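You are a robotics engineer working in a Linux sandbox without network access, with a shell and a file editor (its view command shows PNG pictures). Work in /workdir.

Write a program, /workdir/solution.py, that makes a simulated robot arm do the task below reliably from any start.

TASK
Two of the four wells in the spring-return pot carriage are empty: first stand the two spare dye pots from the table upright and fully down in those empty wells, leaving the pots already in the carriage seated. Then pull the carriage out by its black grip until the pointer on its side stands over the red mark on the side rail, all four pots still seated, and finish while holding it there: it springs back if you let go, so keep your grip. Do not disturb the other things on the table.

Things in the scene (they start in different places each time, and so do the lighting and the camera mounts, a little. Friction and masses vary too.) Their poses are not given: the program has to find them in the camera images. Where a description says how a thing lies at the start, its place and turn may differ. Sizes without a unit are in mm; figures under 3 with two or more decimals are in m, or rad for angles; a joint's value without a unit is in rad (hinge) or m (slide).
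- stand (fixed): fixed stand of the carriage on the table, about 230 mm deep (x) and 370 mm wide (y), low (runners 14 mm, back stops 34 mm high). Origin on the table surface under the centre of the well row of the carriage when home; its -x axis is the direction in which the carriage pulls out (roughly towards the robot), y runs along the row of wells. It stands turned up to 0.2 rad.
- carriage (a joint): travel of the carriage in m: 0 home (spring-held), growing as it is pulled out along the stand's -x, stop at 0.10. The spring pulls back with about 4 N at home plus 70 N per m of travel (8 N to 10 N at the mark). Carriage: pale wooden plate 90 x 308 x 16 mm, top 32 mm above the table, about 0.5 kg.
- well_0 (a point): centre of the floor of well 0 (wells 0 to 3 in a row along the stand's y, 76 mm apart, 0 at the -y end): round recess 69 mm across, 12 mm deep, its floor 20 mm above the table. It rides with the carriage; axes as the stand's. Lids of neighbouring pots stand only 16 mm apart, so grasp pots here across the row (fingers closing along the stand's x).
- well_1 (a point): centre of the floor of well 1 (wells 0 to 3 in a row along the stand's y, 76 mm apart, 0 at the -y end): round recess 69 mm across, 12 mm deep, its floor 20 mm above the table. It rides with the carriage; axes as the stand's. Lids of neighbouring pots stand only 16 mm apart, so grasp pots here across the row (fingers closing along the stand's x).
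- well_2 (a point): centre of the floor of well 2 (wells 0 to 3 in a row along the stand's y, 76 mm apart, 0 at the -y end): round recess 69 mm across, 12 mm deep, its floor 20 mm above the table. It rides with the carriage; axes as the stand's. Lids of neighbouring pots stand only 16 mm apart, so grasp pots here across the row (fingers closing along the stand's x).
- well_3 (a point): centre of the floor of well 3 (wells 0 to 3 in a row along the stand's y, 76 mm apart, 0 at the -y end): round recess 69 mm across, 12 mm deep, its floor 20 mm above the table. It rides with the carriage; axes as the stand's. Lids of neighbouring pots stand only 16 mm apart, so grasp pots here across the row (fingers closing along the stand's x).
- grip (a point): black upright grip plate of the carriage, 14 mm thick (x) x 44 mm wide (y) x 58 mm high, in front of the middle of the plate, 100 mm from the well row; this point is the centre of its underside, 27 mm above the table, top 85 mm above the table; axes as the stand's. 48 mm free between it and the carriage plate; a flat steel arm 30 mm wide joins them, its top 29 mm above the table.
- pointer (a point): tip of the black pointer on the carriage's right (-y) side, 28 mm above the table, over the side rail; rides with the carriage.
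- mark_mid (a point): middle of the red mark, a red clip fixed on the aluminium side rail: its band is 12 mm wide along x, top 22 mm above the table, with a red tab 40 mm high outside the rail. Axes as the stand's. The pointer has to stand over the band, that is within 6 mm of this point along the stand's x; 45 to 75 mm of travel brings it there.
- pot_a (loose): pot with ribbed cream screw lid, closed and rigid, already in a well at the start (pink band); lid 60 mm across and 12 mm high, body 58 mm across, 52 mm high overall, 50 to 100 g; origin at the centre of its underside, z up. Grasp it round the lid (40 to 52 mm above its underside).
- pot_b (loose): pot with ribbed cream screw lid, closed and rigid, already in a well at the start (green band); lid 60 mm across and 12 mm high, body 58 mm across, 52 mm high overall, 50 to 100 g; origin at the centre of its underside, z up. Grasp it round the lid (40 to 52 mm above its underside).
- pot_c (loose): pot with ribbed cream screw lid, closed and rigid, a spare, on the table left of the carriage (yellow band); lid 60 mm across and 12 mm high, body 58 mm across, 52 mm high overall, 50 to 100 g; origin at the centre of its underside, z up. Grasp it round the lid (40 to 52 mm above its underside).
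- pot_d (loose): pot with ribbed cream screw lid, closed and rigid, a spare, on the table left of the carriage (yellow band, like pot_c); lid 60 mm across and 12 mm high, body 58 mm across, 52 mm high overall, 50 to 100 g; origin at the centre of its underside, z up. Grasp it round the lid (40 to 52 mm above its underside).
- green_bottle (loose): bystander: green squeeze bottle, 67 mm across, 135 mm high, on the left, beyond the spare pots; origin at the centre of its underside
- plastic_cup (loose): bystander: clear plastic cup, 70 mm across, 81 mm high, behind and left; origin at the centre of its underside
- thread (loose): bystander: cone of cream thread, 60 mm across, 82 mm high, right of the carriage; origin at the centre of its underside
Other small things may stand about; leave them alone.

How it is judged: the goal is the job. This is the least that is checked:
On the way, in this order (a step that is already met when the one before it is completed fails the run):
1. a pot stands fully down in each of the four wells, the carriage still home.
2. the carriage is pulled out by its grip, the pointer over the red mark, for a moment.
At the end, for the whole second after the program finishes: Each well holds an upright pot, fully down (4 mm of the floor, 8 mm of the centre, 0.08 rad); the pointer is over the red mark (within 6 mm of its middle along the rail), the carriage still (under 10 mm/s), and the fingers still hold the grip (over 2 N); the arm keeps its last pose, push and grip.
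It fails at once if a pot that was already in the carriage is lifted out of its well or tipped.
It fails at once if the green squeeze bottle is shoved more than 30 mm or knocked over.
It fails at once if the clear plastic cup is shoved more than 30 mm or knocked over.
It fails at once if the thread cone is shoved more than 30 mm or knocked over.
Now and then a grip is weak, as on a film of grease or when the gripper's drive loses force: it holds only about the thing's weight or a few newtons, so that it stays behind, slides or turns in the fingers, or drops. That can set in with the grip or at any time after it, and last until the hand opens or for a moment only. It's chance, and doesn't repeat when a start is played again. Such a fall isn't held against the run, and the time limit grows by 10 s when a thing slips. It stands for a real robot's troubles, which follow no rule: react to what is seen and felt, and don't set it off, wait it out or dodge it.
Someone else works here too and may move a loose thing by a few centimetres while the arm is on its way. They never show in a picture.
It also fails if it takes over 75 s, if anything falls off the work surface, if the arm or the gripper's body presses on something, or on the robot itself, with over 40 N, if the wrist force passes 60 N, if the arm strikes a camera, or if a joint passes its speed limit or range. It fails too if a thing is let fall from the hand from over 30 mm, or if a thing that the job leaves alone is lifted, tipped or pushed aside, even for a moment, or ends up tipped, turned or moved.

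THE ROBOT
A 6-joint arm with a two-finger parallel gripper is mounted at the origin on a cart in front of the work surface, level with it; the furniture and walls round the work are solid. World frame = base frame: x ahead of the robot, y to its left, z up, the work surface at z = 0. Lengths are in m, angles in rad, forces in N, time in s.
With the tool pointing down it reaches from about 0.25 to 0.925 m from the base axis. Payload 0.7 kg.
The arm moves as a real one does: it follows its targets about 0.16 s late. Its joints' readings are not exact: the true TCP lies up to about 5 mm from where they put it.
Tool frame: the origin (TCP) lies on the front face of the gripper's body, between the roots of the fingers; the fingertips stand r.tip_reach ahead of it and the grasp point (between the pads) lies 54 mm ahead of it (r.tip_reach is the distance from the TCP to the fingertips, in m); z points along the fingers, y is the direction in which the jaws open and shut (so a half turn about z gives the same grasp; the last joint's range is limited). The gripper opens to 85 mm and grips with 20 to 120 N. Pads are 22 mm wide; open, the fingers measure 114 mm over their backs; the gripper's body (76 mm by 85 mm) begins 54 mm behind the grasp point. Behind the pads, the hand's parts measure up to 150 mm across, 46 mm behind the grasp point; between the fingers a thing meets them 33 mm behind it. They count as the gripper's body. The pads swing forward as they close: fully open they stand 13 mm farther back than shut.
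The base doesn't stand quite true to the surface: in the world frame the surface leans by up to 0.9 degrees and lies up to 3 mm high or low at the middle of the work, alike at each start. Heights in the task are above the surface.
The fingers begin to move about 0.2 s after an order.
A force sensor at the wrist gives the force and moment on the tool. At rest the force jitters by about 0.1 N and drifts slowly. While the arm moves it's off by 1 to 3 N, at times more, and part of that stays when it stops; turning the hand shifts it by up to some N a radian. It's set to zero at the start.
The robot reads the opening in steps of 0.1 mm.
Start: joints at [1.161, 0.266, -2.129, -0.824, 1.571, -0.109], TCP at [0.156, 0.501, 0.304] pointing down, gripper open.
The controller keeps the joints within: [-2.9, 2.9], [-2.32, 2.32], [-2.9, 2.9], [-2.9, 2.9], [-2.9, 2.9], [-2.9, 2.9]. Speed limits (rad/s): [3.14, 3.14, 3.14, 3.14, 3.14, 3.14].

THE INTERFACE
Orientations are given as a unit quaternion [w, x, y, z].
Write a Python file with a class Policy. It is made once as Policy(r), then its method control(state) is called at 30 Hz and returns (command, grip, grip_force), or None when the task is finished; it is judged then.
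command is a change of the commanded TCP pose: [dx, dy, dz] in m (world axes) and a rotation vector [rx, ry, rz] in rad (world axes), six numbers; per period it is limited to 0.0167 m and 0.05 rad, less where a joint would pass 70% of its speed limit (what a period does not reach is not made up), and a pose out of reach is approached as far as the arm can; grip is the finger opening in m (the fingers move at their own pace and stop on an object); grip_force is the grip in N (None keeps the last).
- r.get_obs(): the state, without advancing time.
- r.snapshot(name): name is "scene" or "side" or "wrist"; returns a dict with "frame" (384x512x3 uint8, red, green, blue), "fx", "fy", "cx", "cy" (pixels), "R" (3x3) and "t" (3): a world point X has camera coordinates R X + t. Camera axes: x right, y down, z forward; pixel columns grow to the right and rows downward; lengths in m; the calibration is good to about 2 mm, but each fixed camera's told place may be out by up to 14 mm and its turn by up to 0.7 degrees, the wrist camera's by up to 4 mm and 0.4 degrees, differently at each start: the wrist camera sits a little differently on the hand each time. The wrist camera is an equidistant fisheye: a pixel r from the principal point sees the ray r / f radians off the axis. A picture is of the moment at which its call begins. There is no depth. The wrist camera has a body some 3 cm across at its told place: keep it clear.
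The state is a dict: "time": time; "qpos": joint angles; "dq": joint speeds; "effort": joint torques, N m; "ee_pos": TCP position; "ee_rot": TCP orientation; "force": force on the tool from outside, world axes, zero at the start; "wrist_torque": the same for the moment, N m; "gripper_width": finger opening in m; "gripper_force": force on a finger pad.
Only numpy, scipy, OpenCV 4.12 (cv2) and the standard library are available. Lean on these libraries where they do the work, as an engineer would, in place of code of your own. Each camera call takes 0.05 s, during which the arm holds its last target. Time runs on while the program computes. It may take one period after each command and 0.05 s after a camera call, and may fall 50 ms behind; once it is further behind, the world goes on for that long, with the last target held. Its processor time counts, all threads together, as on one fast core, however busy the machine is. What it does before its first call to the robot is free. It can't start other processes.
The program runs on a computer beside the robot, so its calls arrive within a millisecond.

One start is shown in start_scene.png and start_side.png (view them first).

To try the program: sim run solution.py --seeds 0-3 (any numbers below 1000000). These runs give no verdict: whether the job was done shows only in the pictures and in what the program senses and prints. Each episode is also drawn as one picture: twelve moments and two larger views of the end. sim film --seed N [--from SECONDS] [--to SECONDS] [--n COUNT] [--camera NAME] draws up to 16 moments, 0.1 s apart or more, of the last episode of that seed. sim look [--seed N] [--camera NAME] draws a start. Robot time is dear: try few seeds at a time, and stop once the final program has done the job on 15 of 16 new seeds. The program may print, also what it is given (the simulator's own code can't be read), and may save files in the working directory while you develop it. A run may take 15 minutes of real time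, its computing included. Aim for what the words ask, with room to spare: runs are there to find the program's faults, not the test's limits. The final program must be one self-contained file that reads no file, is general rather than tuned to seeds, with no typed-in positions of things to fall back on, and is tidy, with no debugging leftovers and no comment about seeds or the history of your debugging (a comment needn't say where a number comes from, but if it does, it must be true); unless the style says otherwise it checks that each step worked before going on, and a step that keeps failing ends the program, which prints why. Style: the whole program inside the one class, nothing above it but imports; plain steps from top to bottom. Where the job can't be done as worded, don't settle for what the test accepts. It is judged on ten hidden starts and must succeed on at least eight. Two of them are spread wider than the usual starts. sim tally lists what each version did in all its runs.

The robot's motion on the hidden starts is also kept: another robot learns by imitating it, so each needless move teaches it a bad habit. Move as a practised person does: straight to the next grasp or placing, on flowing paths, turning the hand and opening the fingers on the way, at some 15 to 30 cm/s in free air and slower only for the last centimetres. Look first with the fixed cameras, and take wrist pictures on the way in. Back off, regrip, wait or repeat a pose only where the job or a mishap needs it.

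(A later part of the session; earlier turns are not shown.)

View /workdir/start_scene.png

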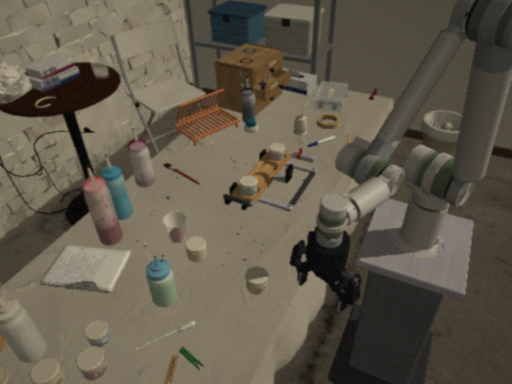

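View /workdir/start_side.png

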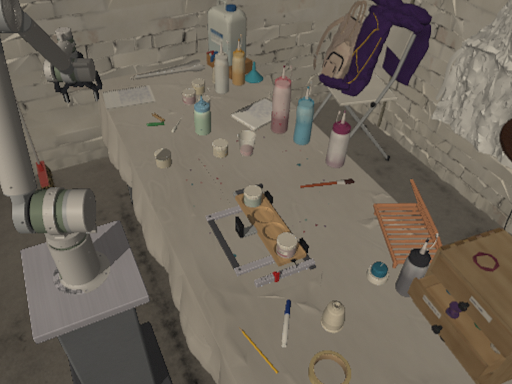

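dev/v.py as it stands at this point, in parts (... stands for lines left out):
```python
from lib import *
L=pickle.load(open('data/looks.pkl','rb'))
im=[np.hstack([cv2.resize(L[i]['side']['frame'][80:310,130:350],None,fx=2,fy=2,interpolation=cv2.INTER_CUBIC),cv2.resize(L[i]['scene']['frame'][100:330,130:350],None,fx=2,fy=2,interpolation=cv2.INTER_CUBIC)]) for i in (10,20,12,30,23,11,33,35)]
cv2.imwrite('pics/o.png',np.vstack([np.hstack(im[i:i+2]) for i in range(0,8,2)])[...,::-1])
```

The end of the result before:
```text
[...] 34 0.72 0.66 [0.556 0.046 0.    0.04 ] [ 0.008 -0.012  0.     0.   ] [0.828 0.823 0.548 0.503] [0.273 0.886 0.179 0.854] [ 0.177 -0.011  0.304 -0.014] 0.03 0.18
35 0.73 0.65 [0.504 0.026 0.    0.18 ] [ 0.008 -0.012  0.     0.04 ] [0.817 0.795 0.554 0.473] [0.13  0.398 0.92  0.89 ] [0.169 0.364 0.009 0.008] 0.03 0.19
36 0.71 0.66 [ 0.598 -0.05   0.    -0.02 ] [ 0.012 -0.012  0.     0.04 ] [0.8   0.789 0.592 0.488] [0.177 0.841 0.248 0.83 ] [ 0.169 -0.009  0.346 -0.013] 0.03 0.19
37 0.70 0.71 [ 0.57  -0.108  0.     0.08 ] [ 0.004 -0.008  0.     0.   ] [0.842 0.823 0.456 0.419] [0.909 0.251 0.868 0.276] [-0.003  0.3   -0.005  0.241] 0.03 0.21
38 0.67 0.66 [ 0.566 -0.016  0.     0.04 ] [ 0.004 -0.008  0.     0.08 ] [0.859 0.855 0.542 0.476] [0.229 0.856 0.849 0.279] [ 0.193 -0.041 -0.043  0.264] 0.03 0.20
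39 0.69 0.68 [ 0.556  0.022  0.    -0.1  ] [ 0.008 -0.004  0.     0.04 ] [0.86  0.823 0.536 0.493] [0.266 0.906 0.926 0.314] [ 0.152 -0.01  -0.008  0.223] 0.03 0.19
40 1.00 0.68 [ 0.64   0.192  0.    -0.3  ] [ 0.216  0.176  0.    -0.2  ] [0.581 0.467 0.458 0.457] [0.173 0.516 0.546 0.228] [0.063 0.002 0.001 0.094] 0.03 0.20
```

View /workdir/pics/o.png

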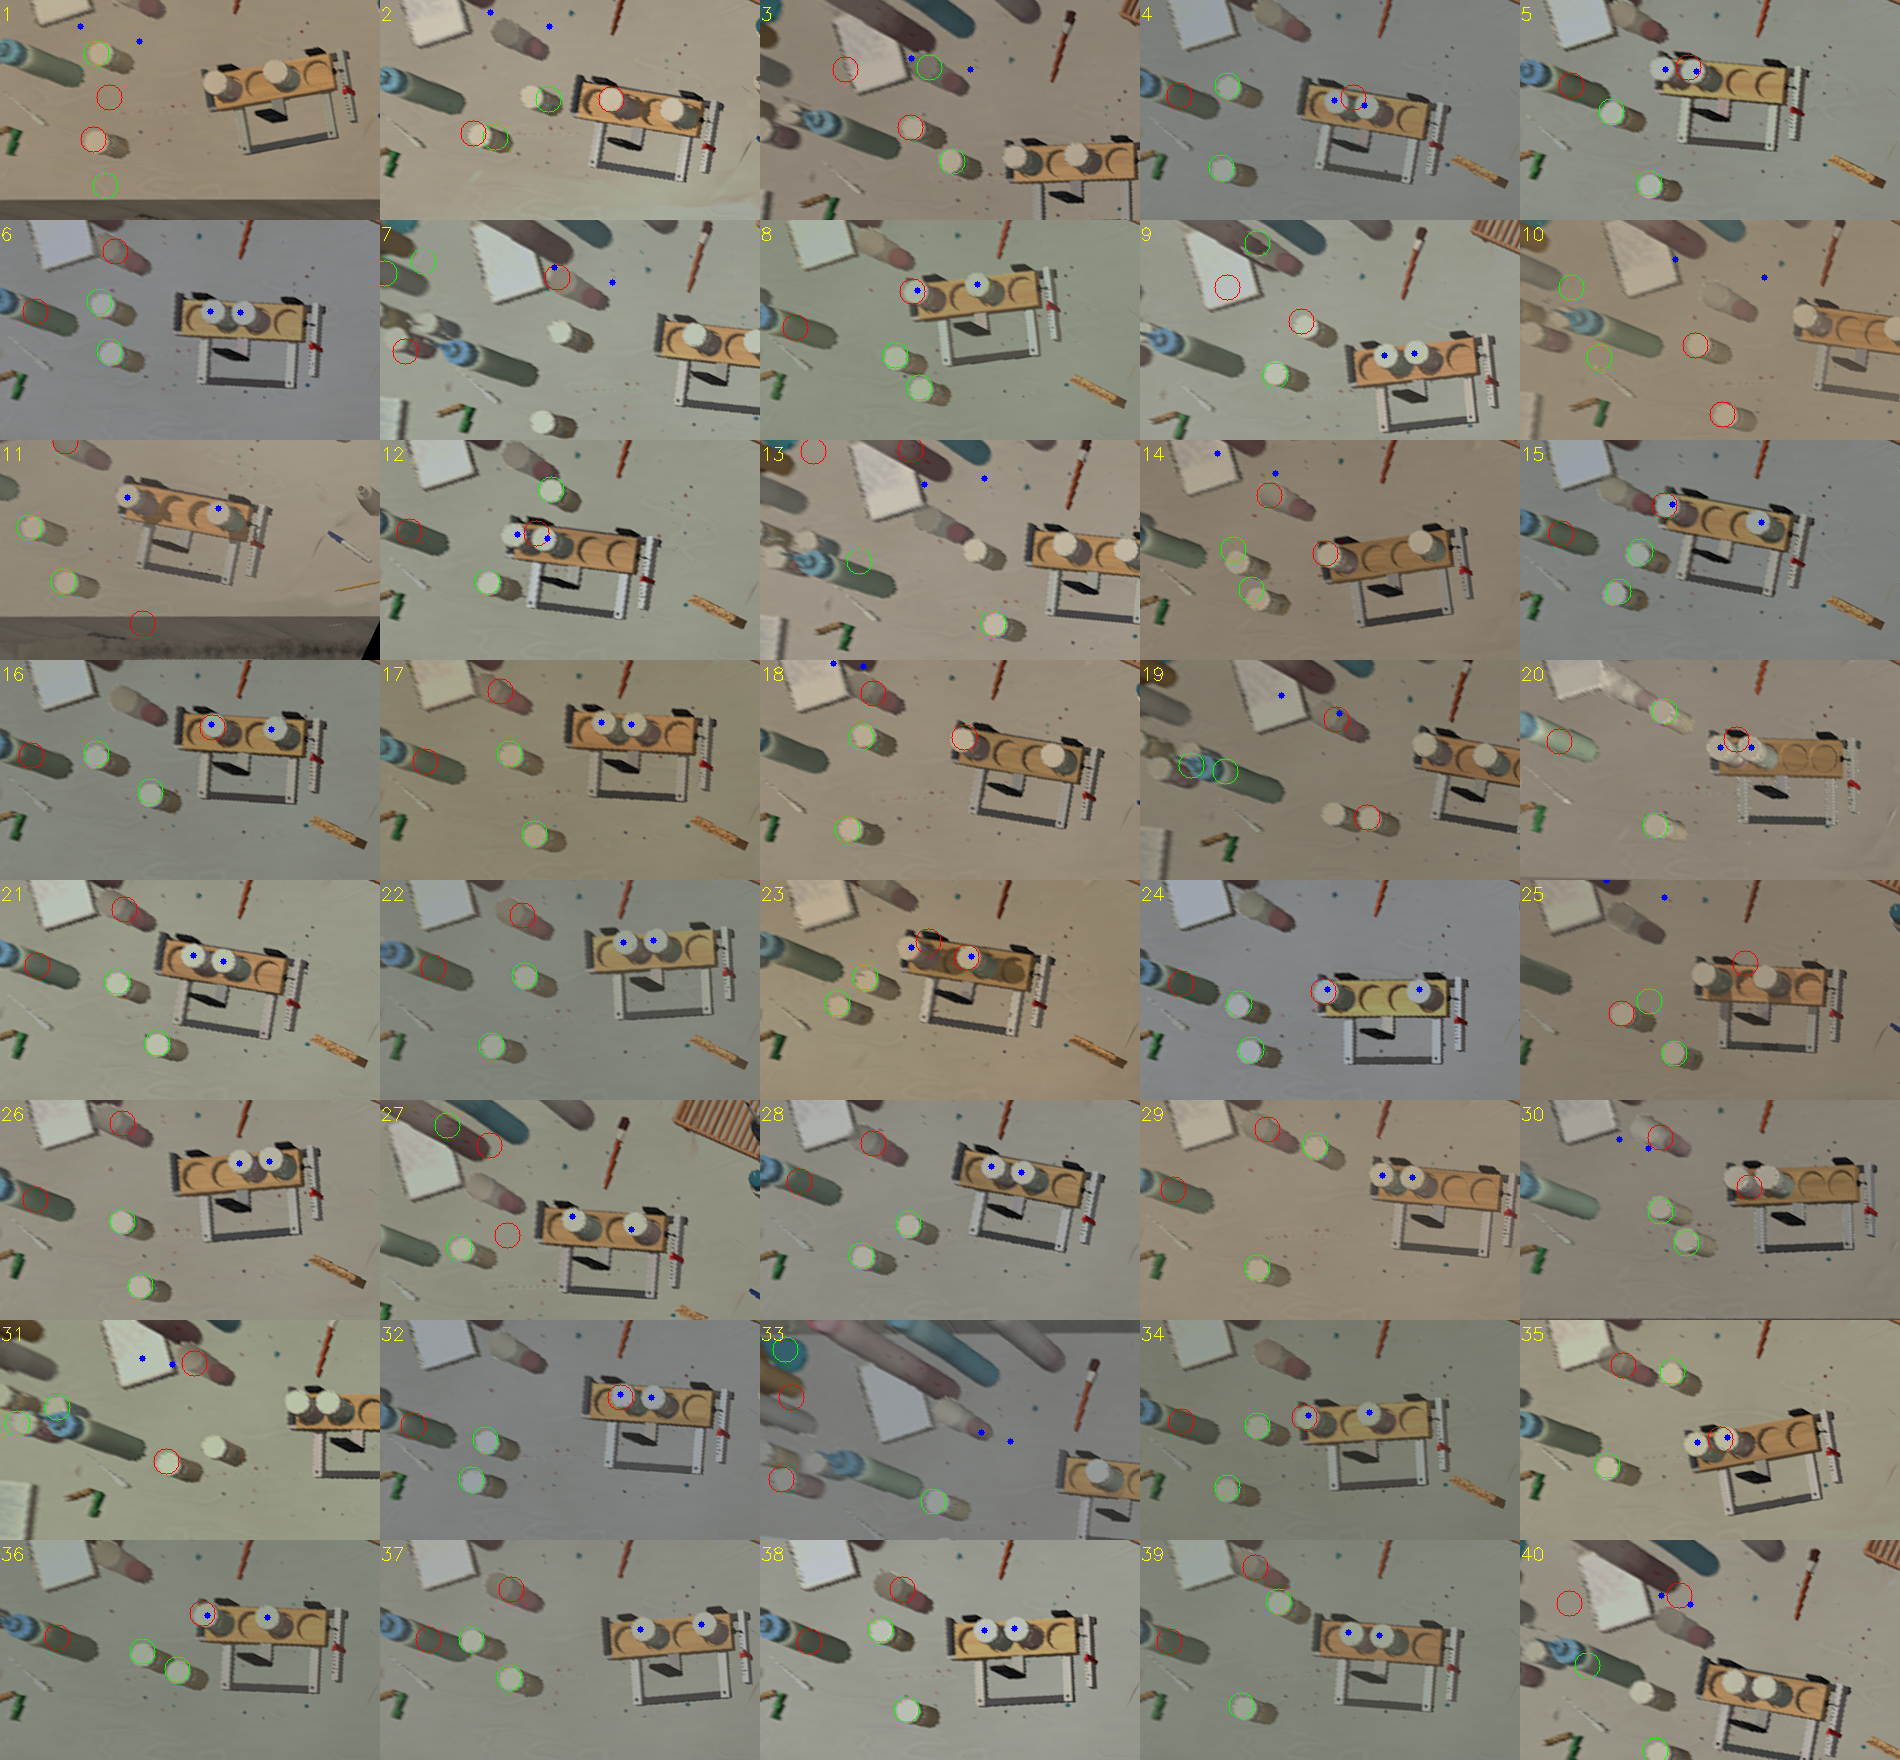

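```bash
cd /workdir; cat > solution.py <<'E'
import cv2
import numpy as np
from scipy import ndimage, optimize
from scipy.spatial.transform import Rotation


class Policy:
    """Stands the two spare pots in the empty wells, then holds the carriage at the red mark.

    A hand pose is [x, y, z, yaw, pitch]: the grasp point, the heading of the hand's camera side
    and the lean about the jaw axis. The pose of a thing is a 4x4 matrix, with its origin in the
    middle of the lid's top (pot) or on the table under the middle of the well row (carriage).
    """

    class Failure(Exception):
        """A step that cannot be done."""

    UP = np.array([0.0, 0.0, 1.0])

    # The things.
    POT_HEIGHT = 0.052
    LID_RADIUS = 0.030
    BODY_RADIUS = 0.029
    PLATE_HALF = np.array([0.045, 0.154])
    PLATE_TOP = 0.032
    PLATE_BOTTOM = 0.016
    WELL_Y = 0.076 * (np.arange(4) - 1.5)
    WELL_FLOOR = 0.020
    GRIP_X = -0.100
    GRIP_TOP = 0.085
    GRIP_THICKNESS = 0.014
    RAIL_Y = -0.172
    MARK_TOP = 0.022
    CUP_HEIGHT = 0.081
    BOTTLE_HEIGHT = 0.135

    # The hand.
    GRASP_POINT = 0.054
    LID_DEPTH = 0.011       # grasp point below the top of the lid
    POT_OPENING = 0.082
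    POT_FORCE = 30.0
    GRIP_OPENING = 0.045
    GRIP_FORCE = 60.0
    GRIP_LEAN = -0.45       # lets the wrist camera see the pointer while the grip is held

    # The motion.
    PERIOD = 1 / 30
    MAX_STEP = 0.0165
    MAX_TURN = 0.0495
    SPEED = 0.22
    TURN_SPEED = 0.85
    OVERLAP = 0.35          # time for which one stroke of a path runs on into the next
    LOOK_EVERY = 0.25
    TRIES = 4

    def __init__(self, r):
        self.r = r
        self.state = r.get_obs()
        self.sent_position = self.state["ee_pos"].copy()
        self.sent_rotation = Rotation.from_quat(self.state["ee_rot"], scalar_first=True)
        self.goal = self.hand()
        self.strokes = []
        self.opening, self.force = self.POT_OPENING, self.POT_FORCE
        self.looked_at = -np.inf
        self.plate_edges = []
        self.jaw_offset = 0.0
        self.steps = self.job()

    def control(self, state):
        self.state = state
        try:
            next(self.steps)
        except StopIteration:
            return None
        except self.Failure as why:
            print("Stopped:", why)
            return None
        return self.command(), self.opening, self.force

    # ------------------------------------------------------------------ the job

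    def job(self):
        self.survey()
        for well in [k for k in range(4) if k not in self.filled]:
            yield from self.fill(well)
        yield from self.pull_to_mark()

    def survey(self):
        """Find the carriage, its pots, the spare pots and the bystanders with the fixed cameras."""
        views = [self.picture("side"), self.picture("scene")]
        found = np.array([self.find_plate(view) for view in views])
        if np.linalg.norm(found[0, :2] - found[1, :2]) > 0.07:
            raise self.Failure("the fixed cameras do not agree on where the carriage is")
        x, y, yaw = found.mean(axis=0)
        self.carriage = self.surveyed = self.pose([x, y, 0], [0, 0, yaw])
        for view, seen in zip(views, found):
            view["eye"] = view["eye"] + [x - seen[0], y - seen[1], 0]
        scores = [self.pot_map(views, self.seat(k) + self.square(0.012, 0.003)).max() for k in range(4)]
        self.filled = set(np.argsort(scores)[2:].tolist())
        self.bystanders = self.find_bystanders(views)
        self.spares = self.find_spares(views)
        if len(self.spares) < 2:
            raise self.Failure("cannot see two spare pots")

    def fill(self, well):
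        """Bring the nearest spare pot to a well."""
        self.spares.sort(key=lambda lid: -np.linalg.norm(lid[:2] - self.goal[:2]))
        self.pot = self.pose(self.spares.pop())
        for _ in range(self.TRIES):
            if (yield from self.pick()) and (yield from self.place(well)):
                self.filled.add(well)
                return
            raise self.Failure("mishap")
        raise self.Failure(f"could not seat a pot in well {well}")

    def pick(self):
        """Reach for the pot, following it with the wrist camera, and close on its lid."""
        yaw = self.free_yaw()
        self.pot_seen = False

        def aim():
            return np.r_[self.pot[:3, 3] - self.LID_DEPTH * self.UP, yaw, 0]

        self.opening = self.POT_OPENING
        height = max(0.13, self.tallest_on_way(aim(), 0.11) + 0.035)
        if not (yield from self.reach(aim, height, self.watch_pot)) or not self.pot_seen:
            return False
        yield from self.close(self.POT_FORCE)
        self.held = np.linalg.inv(self.hand_frame(self.hand())) @ self.pot
        return self.holds(2 * self.LID_RADIUS)

    def place(self, well):
        """Carry the pot to a well, set it down by feel, let go and check that it is seated."""
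        hover = 0.016

        def aim():
            hand = np.r_[0, 0, 0, self.row_yaw(), 0]
            hand[:3] = self.seat(well) + hover * self.UP - (self.hand_frame(hand) @ self.held)[:3, 3]
            return hand

        height = self.tallest_on_way(aim(), 0.085) + 0.02 + self.POT_HEIGHT - self.LID_DEPTH
        if not (yield from self.reach(aim, height, self.watch_carry, settle=False)):
            return False
        touched = yield from self.lower(hover + 0.002)
        print("touch", touched, self.hand()[2] - (aim()[2] - hover))
        self.opening = self.POT_OPENING
        yield from self.wait(1.0, lambda: self.state["gripper_width"] > 2 * self.LID_RADIUS + 0.006)
        view = self.picture("wrist")
        self.pot, score = self.fit_pot(view, self.pose(self.seat(well)), 0.005)
        print("seated", (self.pot[:3, 3] - self.seat(well)) * 1000, score)
        return True

    def pull_to_mark(self):
        """Take the grip and draw the carriage out until the pointer stands over the mark."""
        self.mark = None

        def aim():
            grip = self.to_world(self.carriage, [self.GRIP_X, 0, self.GRIP_TOP - 0.016])
            hand = np.r_[grip, self.row_yaw(), self.GRIP_LEAN]
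            hand[:3] -= self.jaw_offset * self.hand_frame(hand)[:3, 1]
            return hand

        if not (yield from self.reach(aim, self.GRIP_TOP + 0.04, self.watch_mark, self.GRIP_OPENING)):
            raise self.Failure("mishap")
        yield from self.close(self.GRIP_FORCE)
        for _ in range(self.TRIES):
            error = self.to_local(self.carriage, self.mark)[0]
            print("to mark", error, self.state["gripper_width"], self.state["force"])
            if abs(error) < 0.002:
                return
            shift = error * self.carriage[:3, 0]
            self.stroke(np.r_[shift, 0, 0], 0.4 + abs(error) / 0.1)
            yield from self.wait(3.0, self.arrived)
            self.carriage[:3, 3] += shift
            self.plate_edges = []
            self.watch_mark()

    # ------------------------------------------------------------------ watching on the way

    def watch_pot(self):
        """Update the pose of the pot that the hand is making for."""
        if not self.in_wrist_view(self.pot[:3, 3]):
            return True
        view = self.picture("wrist")
        lids = (self.pot[:3, 3] + self.square(0.06, 0.004)).reshape(-1, 3)
        for other in self.spares + [self.seat(k) for k in self.filled]:
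            lids = lids[np.linalg.norm((lids - other)[:, :2], axis=1) > 0.04]
        best = lids[self.pot_scores(view, lids).argmax()]
        pot, score = self.fit_pot(view, self.pose(best), 0.004)
        print("pot", round(self.now(), 2), pot[:3, 3].round(4), round(score, 2))
        if score > 0.5:
            self.pot, self.pot_seen = pot, True
        return True

    def watch_carry(self):
        """Update the carriage and the pot's place in the hand; False if the pot is gone."""
        if not self.holds(2 * self.LID_RADIUS):
            return False
        view = self.picture("wrist")
        pot, score = self.fit_pot(view, view["hand"] @ self.held, 0.004)
        if score > 0.4:
            self.held = np.linalg.inv(view["hand"]) @ pot
            self.jaw_offset = self.held[1, 3]
        self.fit_carriage(view)
        print("carry", round(self.now(), 2), (self.held[:3, 3] * 1000).round(1), round(score, 2), self.carriage[:3, 3].round(4), round(self.row_yaw(), 3))
        return True

    def watch_mark(self):
        """Update the carriage and the red mark."""
        view = self.picture("wrist")
        self.fit_carriage(view)
        mark = self.find_mark(view)
        if mark is not None:
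            self.mark = mark
        print("mark", round(self.now(), 2), mark, self.carriage[:3, 3].round(4), round(self.row_yaw(), 3))
        return True

    # ------------------------------------------------------------------ planning

    def seat(self, well):
        """Where the top of the lid is when a pot is fully down in this well."""
        return self.to_world(self.carriage, [0, self.WELL_Y[well], self.WELL_FLOOR + self.POT_HEIGHT])

    def row_yaw(self):
        """Hand yaw with the jaws across the row and the camera towards the pointer."""
        return np.arctan2(self.carriage[1, 0], self.carriage[0, 0]) - np.pi / 2

    def obstacles(self):
        """Rows of [x, y, top, radius] for all that the hand has to keep clear of."""
        rows = [[*lid, self.LID_RADIUS] for lid in self.spares + [self.seat(k) for k in self.filled]]
        rows += [[*self.to_world(self.carriage, [self.GRIP_X, 0, self.GRIP_TOP]), 0.023]]
        rows += [[*self.to_world(self.carriage, [x, y, 0.04]), 0.02]
                 for x in (-0.025, 0.04) for y in np.linspace(-0.17, 0.17, 11)]
        return np.array(rows + self.bystanders)

    def tallest_on_way(self, target, width):
        """Top of the tallest thing within this width of the straight way to the target."""
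        things = self.obstacles()
        near = self.distance_to_segment(things[:, :2], self.goal[:2], target[:2]) < width
        return things[near, 2].max(initial=self.PLATE_TOP)

    def free_yaw(self):
        """Grasp yaw that keeps the open hand off the pot's neighbours with the least turning."""
        things, lid = self.obstacles(), self.pot[:3, 3]
        things = things[things[:, 2] > lid[2] - 0.035]
        half_span = np.interp(things[:, 2] - lid[2], [0, 0.035], [0.045, 0.062])
        yaws = self.row_yaw() + np.arange(-0.3, 2.8, 0.05)
        costs = []
        for yaw in yaws:
            jaw = half_span[:, None] * [-np.sin(yaw), np.cos(yaw)]
            gap = self.distance_to_segment(things[:, :2], lid[:2] - jaw, lid[:2] + jaw) - things[:, 3] - 0.015
            turning = 5 * (yaw - self.row_yaw()) ** 2 + (yaw - self.goal[3]) ** 2
            costs.append(turning + 1e5 * np.sum(np.maximum(0.025 - gap, 0) ** 2))
        return yaws[np.argmin(costs)]

    # ------------------------------------------------------------------ moving

    def reach(self, aim, height, watch, opening=None, settle=True):
        """Go up, across and down to aim() in one arch, steering by watch() on the way."""
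        target = aim()
        rise = max(height - self.goal[2], 0)
        if rise > 0:
            self.stroke([0, 0, rise, 0, 0])
        self.stroke(np.r_[target[:2], height, target[3:]] - self.goal, delay=max(self.time_left() - self.OVERLAP, 0))
        descending, free_force = False, None
        while True:
            yield
            if self.now() > self.looked_at + self.LOOK_EVERY:
                if not watch():
                    return False
                change, target = aim() - target, aim()
                change[2] *= descending
                if abs(change).max() > 1e-4:
                    self.stroke(change, 0.25 + np.linalg.norm(change[:3]) / 0.1)
            if not descending and np.linalg.norm((self.planned(self.now() + 0.25) - self.goal)[[0, 1, 3, 4]] * [1, 1, 0.1, 0.1]) < 0.003:
                descending, free_force = True, self.state["force"]
                self.stroke([0, 0, target[2] - self.goal[2], 0, 0])
                self.opening = opening or self.opening
                end = self.now() + self.time_left()
            if descending:
                if np.linalg.norm(self.state["force"] - free_force) > 10:
                    print("bump", self.state["force"], free_force)
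                    self.halt()
                    return False
                if self.now() > end - (0 if settle else 0.15):
                    return True

    def lower(self, depth):
        """Go down slowly until the wrist feels the touch."""
        free = self.state["force"][2]
        self.stroke([0, 0, -depth, 0, 0], 0.8)
        self.stroke([0, 0, -0.006, 0, 0], 0.8, delay=0.7)
        touched = yield from self.wait(2.0, lambda: self.state["force"][2] - free > 3.5)
        self.halt()
        return touched

    def close(self, force):
        """Close the fingers and wait until they have stopped."""
        self.opening, self.force = 0.0, force
        yield from self.wait(0.25)
        yield from self.wait(1.5, lambda: self.state["gripper_force"] > 0.6 * force or self.state["gripper_width"] < 0.004)

    def holds(self, width):
        return abs(self.state["gripper_width"] - width) < 0.005

    def wait(self, seconds, done=lambda: False):
        """Let the motion run on for this long or until done(); tells whether it was."""
        end = self.now() + seconds
        while not done() and self.now() < end:
            yield
        return done()

    def stroke(self, change, duration=None, delay=0.0):
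        """Add a smooth stroke to the motion. Strokes that overlap in time blend into a curve."""
        change = np.asarray(change, float)
        if duration is None:
            distance = np.linalg.norm(change[:3])
            duration = max(0.3 + distance / self.SPEED, np.linalg.norm(change[3:]) / self.TURN_SPEED)
        self.strokes.append((self.now() + delay, duration, change))
        self.goal = self.goal + change

    def planned(self, time):
        to_come = [change * (1 + np.cos(np.pi * np.clip((time - start) / duration, 0, 1))) / 2
                   for start, duration, change in self.strokes]
        return self.goal - sum(to_come)

    def command(self):
        """This period's step along the planned motion."""
        time = self.now()
        self.strokes = [s for s in self.strokes if s[0] + s[1] > time]
        frame = self.hand_frame(self.planned(time + self.PERIOD))
        step = frame[:3, 3] - self.GRASP_POINT * frame[:3, 2] - self.sent_position
        turn = (Rotation.from_matrix(frame[:3, :3]) * self.sent_rotation.inv()).as_rotvec()
        step /= max(1, np.linalg.norm(step) / self.MAX_STEP)
        turn /= max(1, np.linalg.norm(turn) / self.MAX_TURN)
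        self.sent_position = self.sent_position + step
        self.sent_rotation = Rotation.from_rotvec(turn) * self.sent_rotation
        return np.r_[step, turn]

    def halt(self):
        """Drop the planned motion and stay where the hand is."""
        self.goal, self.strokes = self.hand(), []

    def time_left(self):
        return max([start + duration - self.now() for start, duration, _ in self.strokes], default=0.0)

    def arrived(self):
        return not self.strokes and np.linalg.norm(self.state["dq"]) < 0.02

    def now(self):
        return self.r.get_obs()["time"]

    def hand(self):
        """The hand pose that the joints report."""
        state = self.r.get_obs()
        rotation = Rotation.from_quat(state["ee_rot"], scalar_first=True)
        return np.r_[state["ee_pos"] + rotation.apply(self.GRASP_POINT * self.UP), rotation.as_euler("ZYX")[:2]]

    def hand_frame(self, hand):
        return self.pose(hand[:3], Rotation.from_euler("ZYX", [hand[3], hand[4], np.pi]).as_rotvec())

    # ------------------------------------------------------------------ finding things

    def find_plate(self, view):
        """[x, y, yaw] of the carriage: the best match of a wooden rectangle in a plan view."""
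        step = 0.004
        area = self.grid(np.arange(0.2, 0.9, step), np.arange(-0.5, 0.5, step), self.PLATE_TOP - 0.004)
        wood = self.sample(view, view["wood"], area)
        wood = np.clip((wood - np.median(wood) - 0.1) / 0.15, 0, 1)
        cells = self.grid(np.arange(-30, 31) * step, np.arange(-48, 49) * step, 0)
        matches = []
        for yaw in np.arange(-0.4, 0.41, 0.02):
            inside = abs(self.to_local(self.pose([0, 0, 0], [0, 0, yaw]), cells)[..., :2]) < self.PLATE_HALF
            match = cv2.matchTemplate(wood, np.float32(inside.all(axis=-1)), cv2.TM_CCOEFF)
            _, score, _, (column, row) = cv2.minMaxLoc(match)
            matches.append((score / inside.all(axis=-1).sum(), *area[row + 30, column + 48, :2], yaw))
        return max(matches)[1:]

    def find_spares(self, views):
        """Lid positions of the two likeliest pots on the table to the left of the carriage."""
        area = self.to_world(self.carriage, self.grid(np.arange(-0.36, 0.24, 0.005), np.arange(0, 0.6, 0.005), self.POT_HEIGHT))
        score = self.pot_map(views, area)
        local = self.to_local(self.carriage, area)
        score[(abs(local[..., :2]) < self.PLATE_HALF + 0.02).all(axis=-1)] = 0
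        for x, y, top, radius in self.bystanders:
            score[np.hypot(area[..., 0] - x, area[..., 1] - y) < radius] = 0
            if top == self.BOTTLE_HEIGHT:
                score[area[..., 1] > y + 0.05] = 0
        peaks = (score == ndimage.maximum_filter(score, 19)) & (score > 0.45)
        return list(area[peaks][np.argsort(-score[peaks])[:2]])

    def find_bystanders(self, views):
        """Rows of [x, y, top, radius] for the green bottle and the cup, which holds pink dye."""
        area = self.grid(np.arange(0.3, 0.85, 0.004), np.arange(0, 0.65, 0.004), 0.015)
        off_plate = (abs(self.to_local(self.carriage, area)[..., :2]) > self.PLATE_HALF + 0.03).any(axis=-1)
        tints = np.array([self.sample(view, view["red"], area) for view in views])
        tints -= np.median(tints, axis=(1, 2), keepdims=True)
        found = []
        for sign, top in ((-1, self.BOTTLE_HEIGHT), (1, self.CUP_HEIGHT)):
            tinted = np.clip((sign * tints).min(axis=0) / 0.15, 0, 1) * off_plate
            blob = ndimage.gaussian_filter(tinted, 5)
            peaks = (blob == ndimage.maximum_filter(blob, 21)) & (blob > 0.3)
            found += [[x, y, top, 0.036] for x, y, _ in area[peaks]]
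        return found

    def find_mark(self, view):
        """The middle of the red band on the rail, or None if it is not in plain view."""
        xs = np.arange(-0.11, 0.06, 0.0005)
        strip = self.to_world(self.carriage, self.grid(xs, self.RAIL_Y + np.linspace(-0.003, 0.003, 5), self.MARK_TOP))
        red = np.median(self.sample(view, view["red"], strip), axis=1)
        band = xs[red > max(0.6, red.max() / 2)]
        if not self.in_frame(view, strip[red.argmax()]).all() or len(band) == 0 or not 0.009 < np.ptp(band) < 0.017:
            return None
        return self.to_world(self.carriage, [(band[0] + band[-1]) / 2, self.RAIL_Y, self.MARK_TOP])

    def fit_carriage(self, view):
        """Refine the carriage pose on the plate's outline in this and the last few pictures."""
        half_x, half_y = self.PLATE_HALF
        sides = [([s * half_x, y], [s, 0]) for s in (-1, 1) for y in np.linspace(-0.148, 0.148, 38)]
        ends = [([x, s * half_y], [0, s]) for s in (-1, 1) for x in np.linspace(-0.04, 0.04, 21)]
        spots, outward = np.array(sides + ends).transpose(1, 0, 2)
        eye = self.to_local(self.carriage, view["eye"])
        side_face_seen = ((eye[:2] - spots) * outward).sum(axis=1) > 0
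        local = np.c_[spots, np.where(side_face_seen, self.PLATE_BOTTOM, self.PLATE_TOP)]
        along = np.c_[-outward[:, 1], outward[:, 0], np.zeros(len(spots))]
        for reach in (0.025, 0.004):
            planes, good = self.find_edges(view, view["wood"], self.carriage, local, along, reach, 0.12, signed=True)
            edges = self.plate_edges + [(local[good], planes[good])]
            weights = np.concatenate([np.full(len(e[0]), 0.6 ** age) for age, e in enumerate(edges[::-1])][::-1])
            if good.sum() < 12:
                return
            self.carriage = self.fit_pose(self.carriage, *map(np.concatenate, zip(*edges)), weights,
                                          [0.02, 0.02, 0.004, 0.003, 0.003, 0.05])
        self.plate_edges = edges[-6:]

    def fit_pot(self, view, pot, reach):
        """Refine a pot's pose on its outline; also gives the share of the outline that fits."""
        for reach in (reach, 0.002):
            local, along, seen = (a[0] for a in self.pot_outline(self.to_local(pot, view["eye"])[None], 48))
            local, along = local[seen], along[seen]
            planes, good = self.find_edges(view, view["grey"], pot, local, along, reach, 0.025)
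            if good.sum() < 12:
                return pot, 0.0
            pot = self.fit_pose(pot, local[good], planes[good], 1.0, [0.02, 0.02, 0.01, 0.001, 0.001, 0.001])
        miss = (self.to_world(pot, local) * planes[:, :3]).sum(axis=1) - planes[:, 3]
        return pot, np.mean(good & (abs(miss) < 0.001))

    def pot_map(self, views, lids):
        """How well all these views agree on an upright pot at each cell of a grid of lid positions."""
        maps = [self.pot_scores(view, lids.reshape(-1, 3)).reshape(lids.shape[:2]) for view in views]
        return ndimage.gaussian_filter(np.mean([ndimage.maximum_filter(m, 3) for m in maps], axis=0), 0.7)

    def pot_scores(self, view, lids):
        """For each lid position, how well the picture's edges run along the outline of a pot there."""
        blur = max(1.0, 0.0018 * view["fx"] / np.linalg.norm(lids[0] - view["eye"]))
        grey = cv2.GaussianBlur(view["grey"], (0, 0), blur)
        slope = cv2.merge([cv2.Sobel(grey, -1, 1, 0, scale=blur / 8), cv2.Sobel(grey, -1, 0, 1, scale=blur / 8)])
        local, along, seen = self.pot_outline(view["eye"] - lids, 24)
        points = lids[:, None] + local
        pixels = self.project(view, points)
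        run = self.unit(self.project(view, points + 0.001 * along) - pixels)
        slope = cv2.remap(slope, pixels, None, cv2.INTER_LINEAR)
        total = (slope ** 2).sum(axis=-1)
        fit = (total - 2 * (slope * run).sum(axis=-1) ** 2) / (total + 0.008 ** 2)
        return (fit * seen).sum(axis=1) / seen.sum(axis=1)

    def pot_outline(self, eyes, count):
        """Points on a pot's outline, their directions and whether they are seen, for eyes in its frame."""
        bearing = np.arctan2(eyes[:, 1], eyes[:, 0])[:, None]
        spread = np.arccos(np.minimum(1, self.BODY_RADIUS / np.hypot(eyes[:, 0], eyes[:, 1])))[:, None]
        base, side = count // 2 - 1, count // 8
        angle = bearing + np.c_[np.broadcast_to(np.arange(count) * 2 * np.pi / count, (len(eyes), count)),
                                spread * np.linspace(-0.9, 0.9, base), spread * np.repeat([-1, 1], side)]
        radius = np.repeat([self.LID_RADIUS - 0.0005, self.BODY_RADIUS], [count, base + 2 * side])
        z = -np.r_[np.full(count, 0.001), np.full(base, self.POT_HEIGHT), np.tile(np.linspace(0.016, 0.044, side), 2)]
        cos, sin = np.cos(angle), np.sin(angle)
        points = np.stack(np.broadcast_arrays(radius * cos, radius * sin, z), axis=-1)
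        along = np.stack([-sin, cos, 0 * sin], axis=-1)
        along[:, count + base:] = self.UP
        return points, along, (np.arange(len(z)) < count) | (spread > 0.8)

    def find_edges(self, view, image, pose, local, along, reach, contrast, signed=False):
        """Search across a model's outline for steps in the image.

        Gives the plane [normal, distance] through the eye and each step, and which steps are clear.
        """
        points, along = self.to_world(pose, local), along @ pose[:3, :3].T
        outward = self.unit(np.cross(points - view["eye"], along))
        offsets = np.arange(-reach - 0.002, reach + 0.002, 0.00025)
        lines = points[:, None] + offsets[:, None] * outward[:, None]
        profiles = np.mean([self.sample(view, image, lines + s * along[:, None]) for s in (-0.001, 0, 0.001)], axis=0)
        steps = ndimage.gaussian_filter1d(profiles, 2, order=1, mode="nearest") * 7
        steps = steps if signed else abs(steps)
        best = (steps * np.exp(-0.5 * (offsets / reach) ** 2))[:, 8:-8].argmax(axis=1) + 8
        rows = np.arange(len(points))
        found = lines[rows, best]
        normals = self.unit(np.cross(found - view["eye"], along))
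        good = (steps[rows, best] > contrast) & self.in_frame(view, found)
        return np.c_[normals, normals @ view["eye"]], good

    def fit_pose(self, pose, local, planes, weights, spread):
        """Move a pose so that its model points lie in their planes, ignoring strays."""
        points = self.to_world(pose, local)
        noise = 0.0007
        matrix = np.c_[planes[:, :3], np.cross(points - pose[:3, 3], planes[:, :3])] / noise
        miss = (planes[:, 3] - (points * planes[:, :3]).sum(axis=1)) / noise
        change = np.zeros(6)
        for scale in (30, 10, 5, 3, 2, 1, 1, 1):
            trust = weights / (1 + ((matrix @ change - miss) / scale) ** 2)
            change = np.linalg.solve((matrix.T * trust) @ matrix + np.diag(np.power(spread, -2.0)), (matrix.T * trust) @ miss)
        return self.pose(pose[:3, 3] + change[:3], (Rotation.from_rotvec(change[3:]) * Rotation.from_matrix(pose[:3, :3])).as_rotvec())

    # ------------------------------------------------------------------ cameras and geometry

    def picture(self, name):
        """A picture with its log brightness and two colour ratios, which shadows hardly change."""
        hand = self.hand_frame(self.hand())
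        view = dict(self.r.snapshot(name), hand=hand, fisheye=name == "wrist")
        red, green, blue = cv2.split(cv2.log(view["frame"].astype(np.float32) + 12))
        view.update(eye=-view["R"].T @ view["t"], grey=(red + green + blue) / 3,
                    wood=(red + green) / 2 - blue, red=red - green)
        self.looked_at = self.now()
        return view

    def in_wrist_view(self, point):
        """Whether a pot here shows whole in the wrist picture, clear of the hand."""
        x, y, z = self.to_local(self.hand_frame(self.hand()), point)
        depth = z + 0.124
        return depth < 0.33 and -0.72 < (x - 0.074) / depth < 0.2 and abs(y) / depth < (0.7 if x > 0.074 - 0.45 * depth else 0.2)

    def in_frame(self, view, points):
        pixels = self.project(view, points)
        return ((pixels > 3) & (pixels < np.subtract(view["grey"].shape[::-1], 4))).all(axis=-1)

    def sample(self, view, image, points):
        return cv2.remap(image, self.project(view, points), None, cv2.INTER_LINEAR, borderMode=cv2.BORDER_REPLICATE)

    @staticmethod
    def project(view, points):
        x, y, z = np.moveaxis(np.float32((points - view["eye"]) @ view["R"].T), -1, 0)
        radius = np.hypot(x, y) + 1e-9
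        scale = np.arctan2(radius, z) / radius if view["fisheye"] else 1 / z
        return np.float32(np.stack([view["fx"] * scale * x + view["cx"], view["fy"] * scale * y + view["cy"]], axis=-1))

    @staticmethod
    def pose(position, rotvec=(0, 0, 0)):
        pose = np.eye(4)
        pose[:3, :3], pose[:3, 3] = Rotation.from_rotvec(rotvec).as_matrix(), position
        return pose

    @staticmethod
    def to_world(pose, points):
        return np.asarray(points) @ pose[:3, :3].T + pose[:3, 3]

    @staticmethod
    def to_local(pose, points):
        return (points - pose[:3, 3]) @ pose[:3, :3]

    @staticmethod
    def grid(xs, ys, z):
        return np.stack(np.broadcast_arrays(xs[:, None], ys[None, :], z), axis=-1)

    def square(self, half, step):
        offsets = np.arange(-half, half + step / 2, step)
        return self.grid(offsets, offsets, 0)

    @staticmethod
    def unit(vectors):
        return vectors / np.linalg.norm(vectors, axis=-1, keepdims=True)

    @staticmethod
    def distance_to_segment(points, start, end):
        span = end - start
        share = np.clip(((points - start) * span).sum(axis=-1) / ((span ** 2).sum(axis=-1) + 1e-12), 0, 1)
        return np.linalg.norm(points - start - share[:, None] * span, axis=-1)
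E
cat > dev/t2.py <<'E'
from lib import *
import sys,time; sys.path.insert(0,'.')
from solution import Policy
np.set_printoptions(precision=3,suppress=True,linewidth=200)
L=pickle.load(open('data/looks.pkl','rb')); ims=[]
class R:
    def __init__(s,d): s.d=d
    def get_obs(s): return L[0]['obs']
    def snapshot(s,n): return s.d[n]
if __name__=='__main__':
  for i in range(41):
    p=Policy(R(L[i])); t0=time.process_time(); p.survey(); dt=time.process_time()-t0
    im=ortho(L[i]['side'],.03,.25,.85,-.35,.65,.0025)
    px=lambda x,y:(int((.65-y)/.0025),int((.85-x)/.0025))
    for x,y,top,r in p.obstacles(): cv2.circle(im,px(x,y),int(r/.0025),(255,0,0) if top>.08 else (0,255,0) if top>.05 else (0,0,255),1)
    ys=[]
    for k in range(2):
        p.spares.sort(key=lambda lid: -np.linalg.norm(lid[:2] - p.goal[:2])); p.pot=p.pose(p.spares.pop()); y=p.free_yaw(); ys.append(y-p.row_yaw())
        j=.057*np.array([-np.sin(y),np.cos(y)]); cv2.line(im,px(*(p.pot[:2,3]-j)),px(*(p.pot[:2,3]+j)),(255,255,0) if k==0 else (0,255,255),3)
        p.goal=np.r_[p.seat(1),p.row_yaw(),0]
    print(i,p.carriage[:2,3],p.filled,np.array(p.bystanders)[:,:3].ravel(),np.array(ys),'%.2f'%dt)
    cv2.putText(im,str(i),(0,20),0,.6,(255,255,0)); ims.append(im)
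  ims=ims[1:]
  cv2.imwrite('pics/o.png',np.vstack([np.hstack(ims[i:i+5]) for i in range(0,40,5)])[...,::-1])
E
python3 dev/t2.py
```

View /workdir/pics/o.png

```text
0 [ 0.54 -0.09] {1, 2} [0.588 0.472 0.135 0.7   0.308 0.081 0.848 0.388 0.081] [0.5 0. ] 0.30
1 [ 0.544 -0.074] {1, 3} [0.576 0.476 0.135 0.752 0.256 0.081 0.848 0.388 0.081] [0.45 0.  ] 0.23
2 [ 0.532 -0.044] {0, 2} [0.564 0.464 0.135 0.696 0.236 0.081 0.848 0.388 0.081] [0.5 0. ] 0.23
3 [ 0.514 -0.04 ] {1, 3} [0.568 0.476 0.135 0.728 0.292 0.081 0.848 0.388 0.081] [0.45 0.  ] 0.23
4 [0.53  0.056] {1, 2} [0.756 0.256 0.081 0.848 0.396 0.081] [0.5 0. ] 0.25
5 [0.608 0.104] {2, 3} [0.512 0.372 0.081 0.748 0.308 0.081 0.848 0.384 0.081] [0.5 0. ] 0.23
6 [0.56  0.016] {1, 2} [0.568 0.508 0.135 0.72  0.308 0.081 0.848 0.392 0.081] [0.5 0. ] 0.23
7 [ 0.582 -0.062] {0, 2} [0.712 0.284 0.081 0.848 0.388 0.081] [0.5  0.45] 0.24
8 [0.624 0.076] {1, 3} [0.448 0.26  0.081 0.728 0.292 0.081 0.848 0.392 0.081] [-0.3  0. ] 0.24
9 [ 0.556 -0.006] {1, 2} [0.848 0.348 0.081] [0.45 0.  ] 0.27
10 [ 0.602 -0.08 ] {0, 3} [0.58  0.496 0.135 0.668 0.244 0.081 0.848 0.388 0.081] [0.5 0. ] 0.24
11 [0.512 0.018] {0, 3} [0.4   0.62  0.135 0.584 0.516 0.135 0.848 0.    0.081 0.848 0.388 0.081] [0.5 0. ] 0.24
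12 [0.54  0.126] {2, 3} [0.568 0.524 0.135 0.748 0.228 0.081 0.848 0.388 0.081] [0.5  1.75] 0.25
13 [ 0.604 -0.04 ] {0, 2} [0.536 0.528 0.135 0.668 0.32  0.081 0.848 0.388 0.081] [0.5 0. ] 0.24
14 [0.534 0.004] {0, 3} [0.548 0.536 0.135 0.664 0.244 0.081 0.848 0.384 0.081] [0.8 0. ] 0.24
15 [0.606 0.09 ] {0, 3} [0.66  0.328 0.081 0.848 0.    0.081 0.848 0.388 0.081] [0.5  0.05] 0.24
16 [0.626 0.016] {0, 2} [0.688 0.26  0.081 0.848 0.388 0.081] [0.5 0. ] 0.24
17 [ 0.632 -0.01 ] {1, 2} [0.548 0.484 0.135 0.72  0.304 0.081 0.848 0.392 0.081] [0.5 0. ] 0.24
18 [ 0.578 -0.048] {0, 3} [0.576 0.508 0.135 0.724 0.304 0.081 0.848 0.004 0.081 0.848 0.388 0.081] [0.5  0.75] 0.23
19 [ 0.614 -0.062] {1, 3} [0.556 0.52  0.135 0.704 0.288 0.081 0.848 0.388 0.081] [0.5 0. ] 0.23
20 [ 0.57  -0.034] {2, 3} [0.6   0.492 0.135 0.848 0.02  0.081 0.848 0.388 0.081] [0.45 0.  ] 0.23
21 [0.592 0.058] {1, 2} [0.584 0.5   0.135 0.728 0.292 0.081 0.848 0.392 0.081] [0.5 0. ] 0.24
22 [ 0.636 -0.064] {1, 2} [0.704 0.248 0.081 0.848 0.388 0.081] [0.45 0.  ] 0.23
23 [0.604 0.09 ] {1, 3} [0.604 0.488 0.135 0.78  0.284 0.081 0.848 0.412 0.081] [0.5 0. ] 0.23
24 [ 0.516 -0.002] {0, 3} [0.404 0.62  0.135 0.544 0.488 0.135 0.72  0.284 0.081 0.848 0.008 0.081 0.848 0.388 0.081] [0.45 0.  ] 0.24
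25 [ 0.56  -0.026] {1, 3} [0.58  0.536 0.135 0.768 0.472 0.135 0.848 0.388 0.081] [0.5 0. ] 0.23
26 [0.63  0.022] {0, 1} [0.548 0.508 0.135 0.76  0.492 0.135 0.736 0.296 0.081 0.848 0.388 0.081] [0.45 0.  ] 0.23
27 [0.616 0.032] {0, 2} [0.564 0.512 0.135 0.692 0.284 0.081 0.848 0.388 0.081] [0.5 0. ] 0.23
28 [ 0.616 -0.034] {1, 2} [0.596 0.496 0.135 0.692 0.312 0.081 0.848 0.392 0.081] [0.5 0. ] 0.23
29 [ 0.592 -0.138] {2, 3} [0.572 0.512 0.135 0.72  0.28  0.081 0.848 0.388 0.081] [0.5 0. ] 0.23
30 [ 0.584 -0.072] {2, 3} [0.544 0.5   0.135 0.696 0.26  0.081 0.848 0.388 0.081] [0.2 0. ] 0.23
31 [ 0.624 -0.084] {2, 3} [0.736 0.288 0.081 0.848 0.388 0.081] [0.45 0.  ] 0.23
32 [ 0.6   -0.058] {1, 2} [0.536 0.512 0.135 0.72  0.264 0.081 0.848 0.392 0.081] [0.5 0. ] 0.23
33 [ 0.592 -0.1  ] {0, 2} [0.592 0.484 0.135 0.736 0.292 0.081 0.848 0.392 0.081] [0.5 0. ] 0.23
34 [0.556 0.044] {1, 3} [0.704 0.248 0.081 0.848 0.388 0.081] [0.45 0.  ] 0.23
35 [0.504 0.026] {2, 3} [0.512 0.492 0.135 0.684 0.336 0.081 0.848 0.388 0.081] [0.45 0.  ] 0.27
36 [ 0.598 -0.05 ] {1, 3} [0.752 0.304 0.081 0.848 0.392 0.081] [0.45 0.  ] 0.24
37 [ 0.57  -0.108] {0, 2} [0.672 0.272 0.081 0.848 0.388 0.081] [0.45 0.  ] 0.23
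38 [ 0.566 -0.018] {1, 2} [0.548 0.472 0.135 0.672 0.248 0.081 0.848 0.388 0.081] [0.45 0.2 ] 0.24
39 [0.556 0.022] {1, 2} [0.728 0.312 0.081 0.848 0.392 0.081] [ 0.5 -0.2] 0.23
40 [0.536 0.102] {1, 2} [0.592 0.48  0.135 0.76  0.496 0.135 0.688 0.288 0.081 0.848 0.392 0.081] [0.5 0. ] 0.23
```

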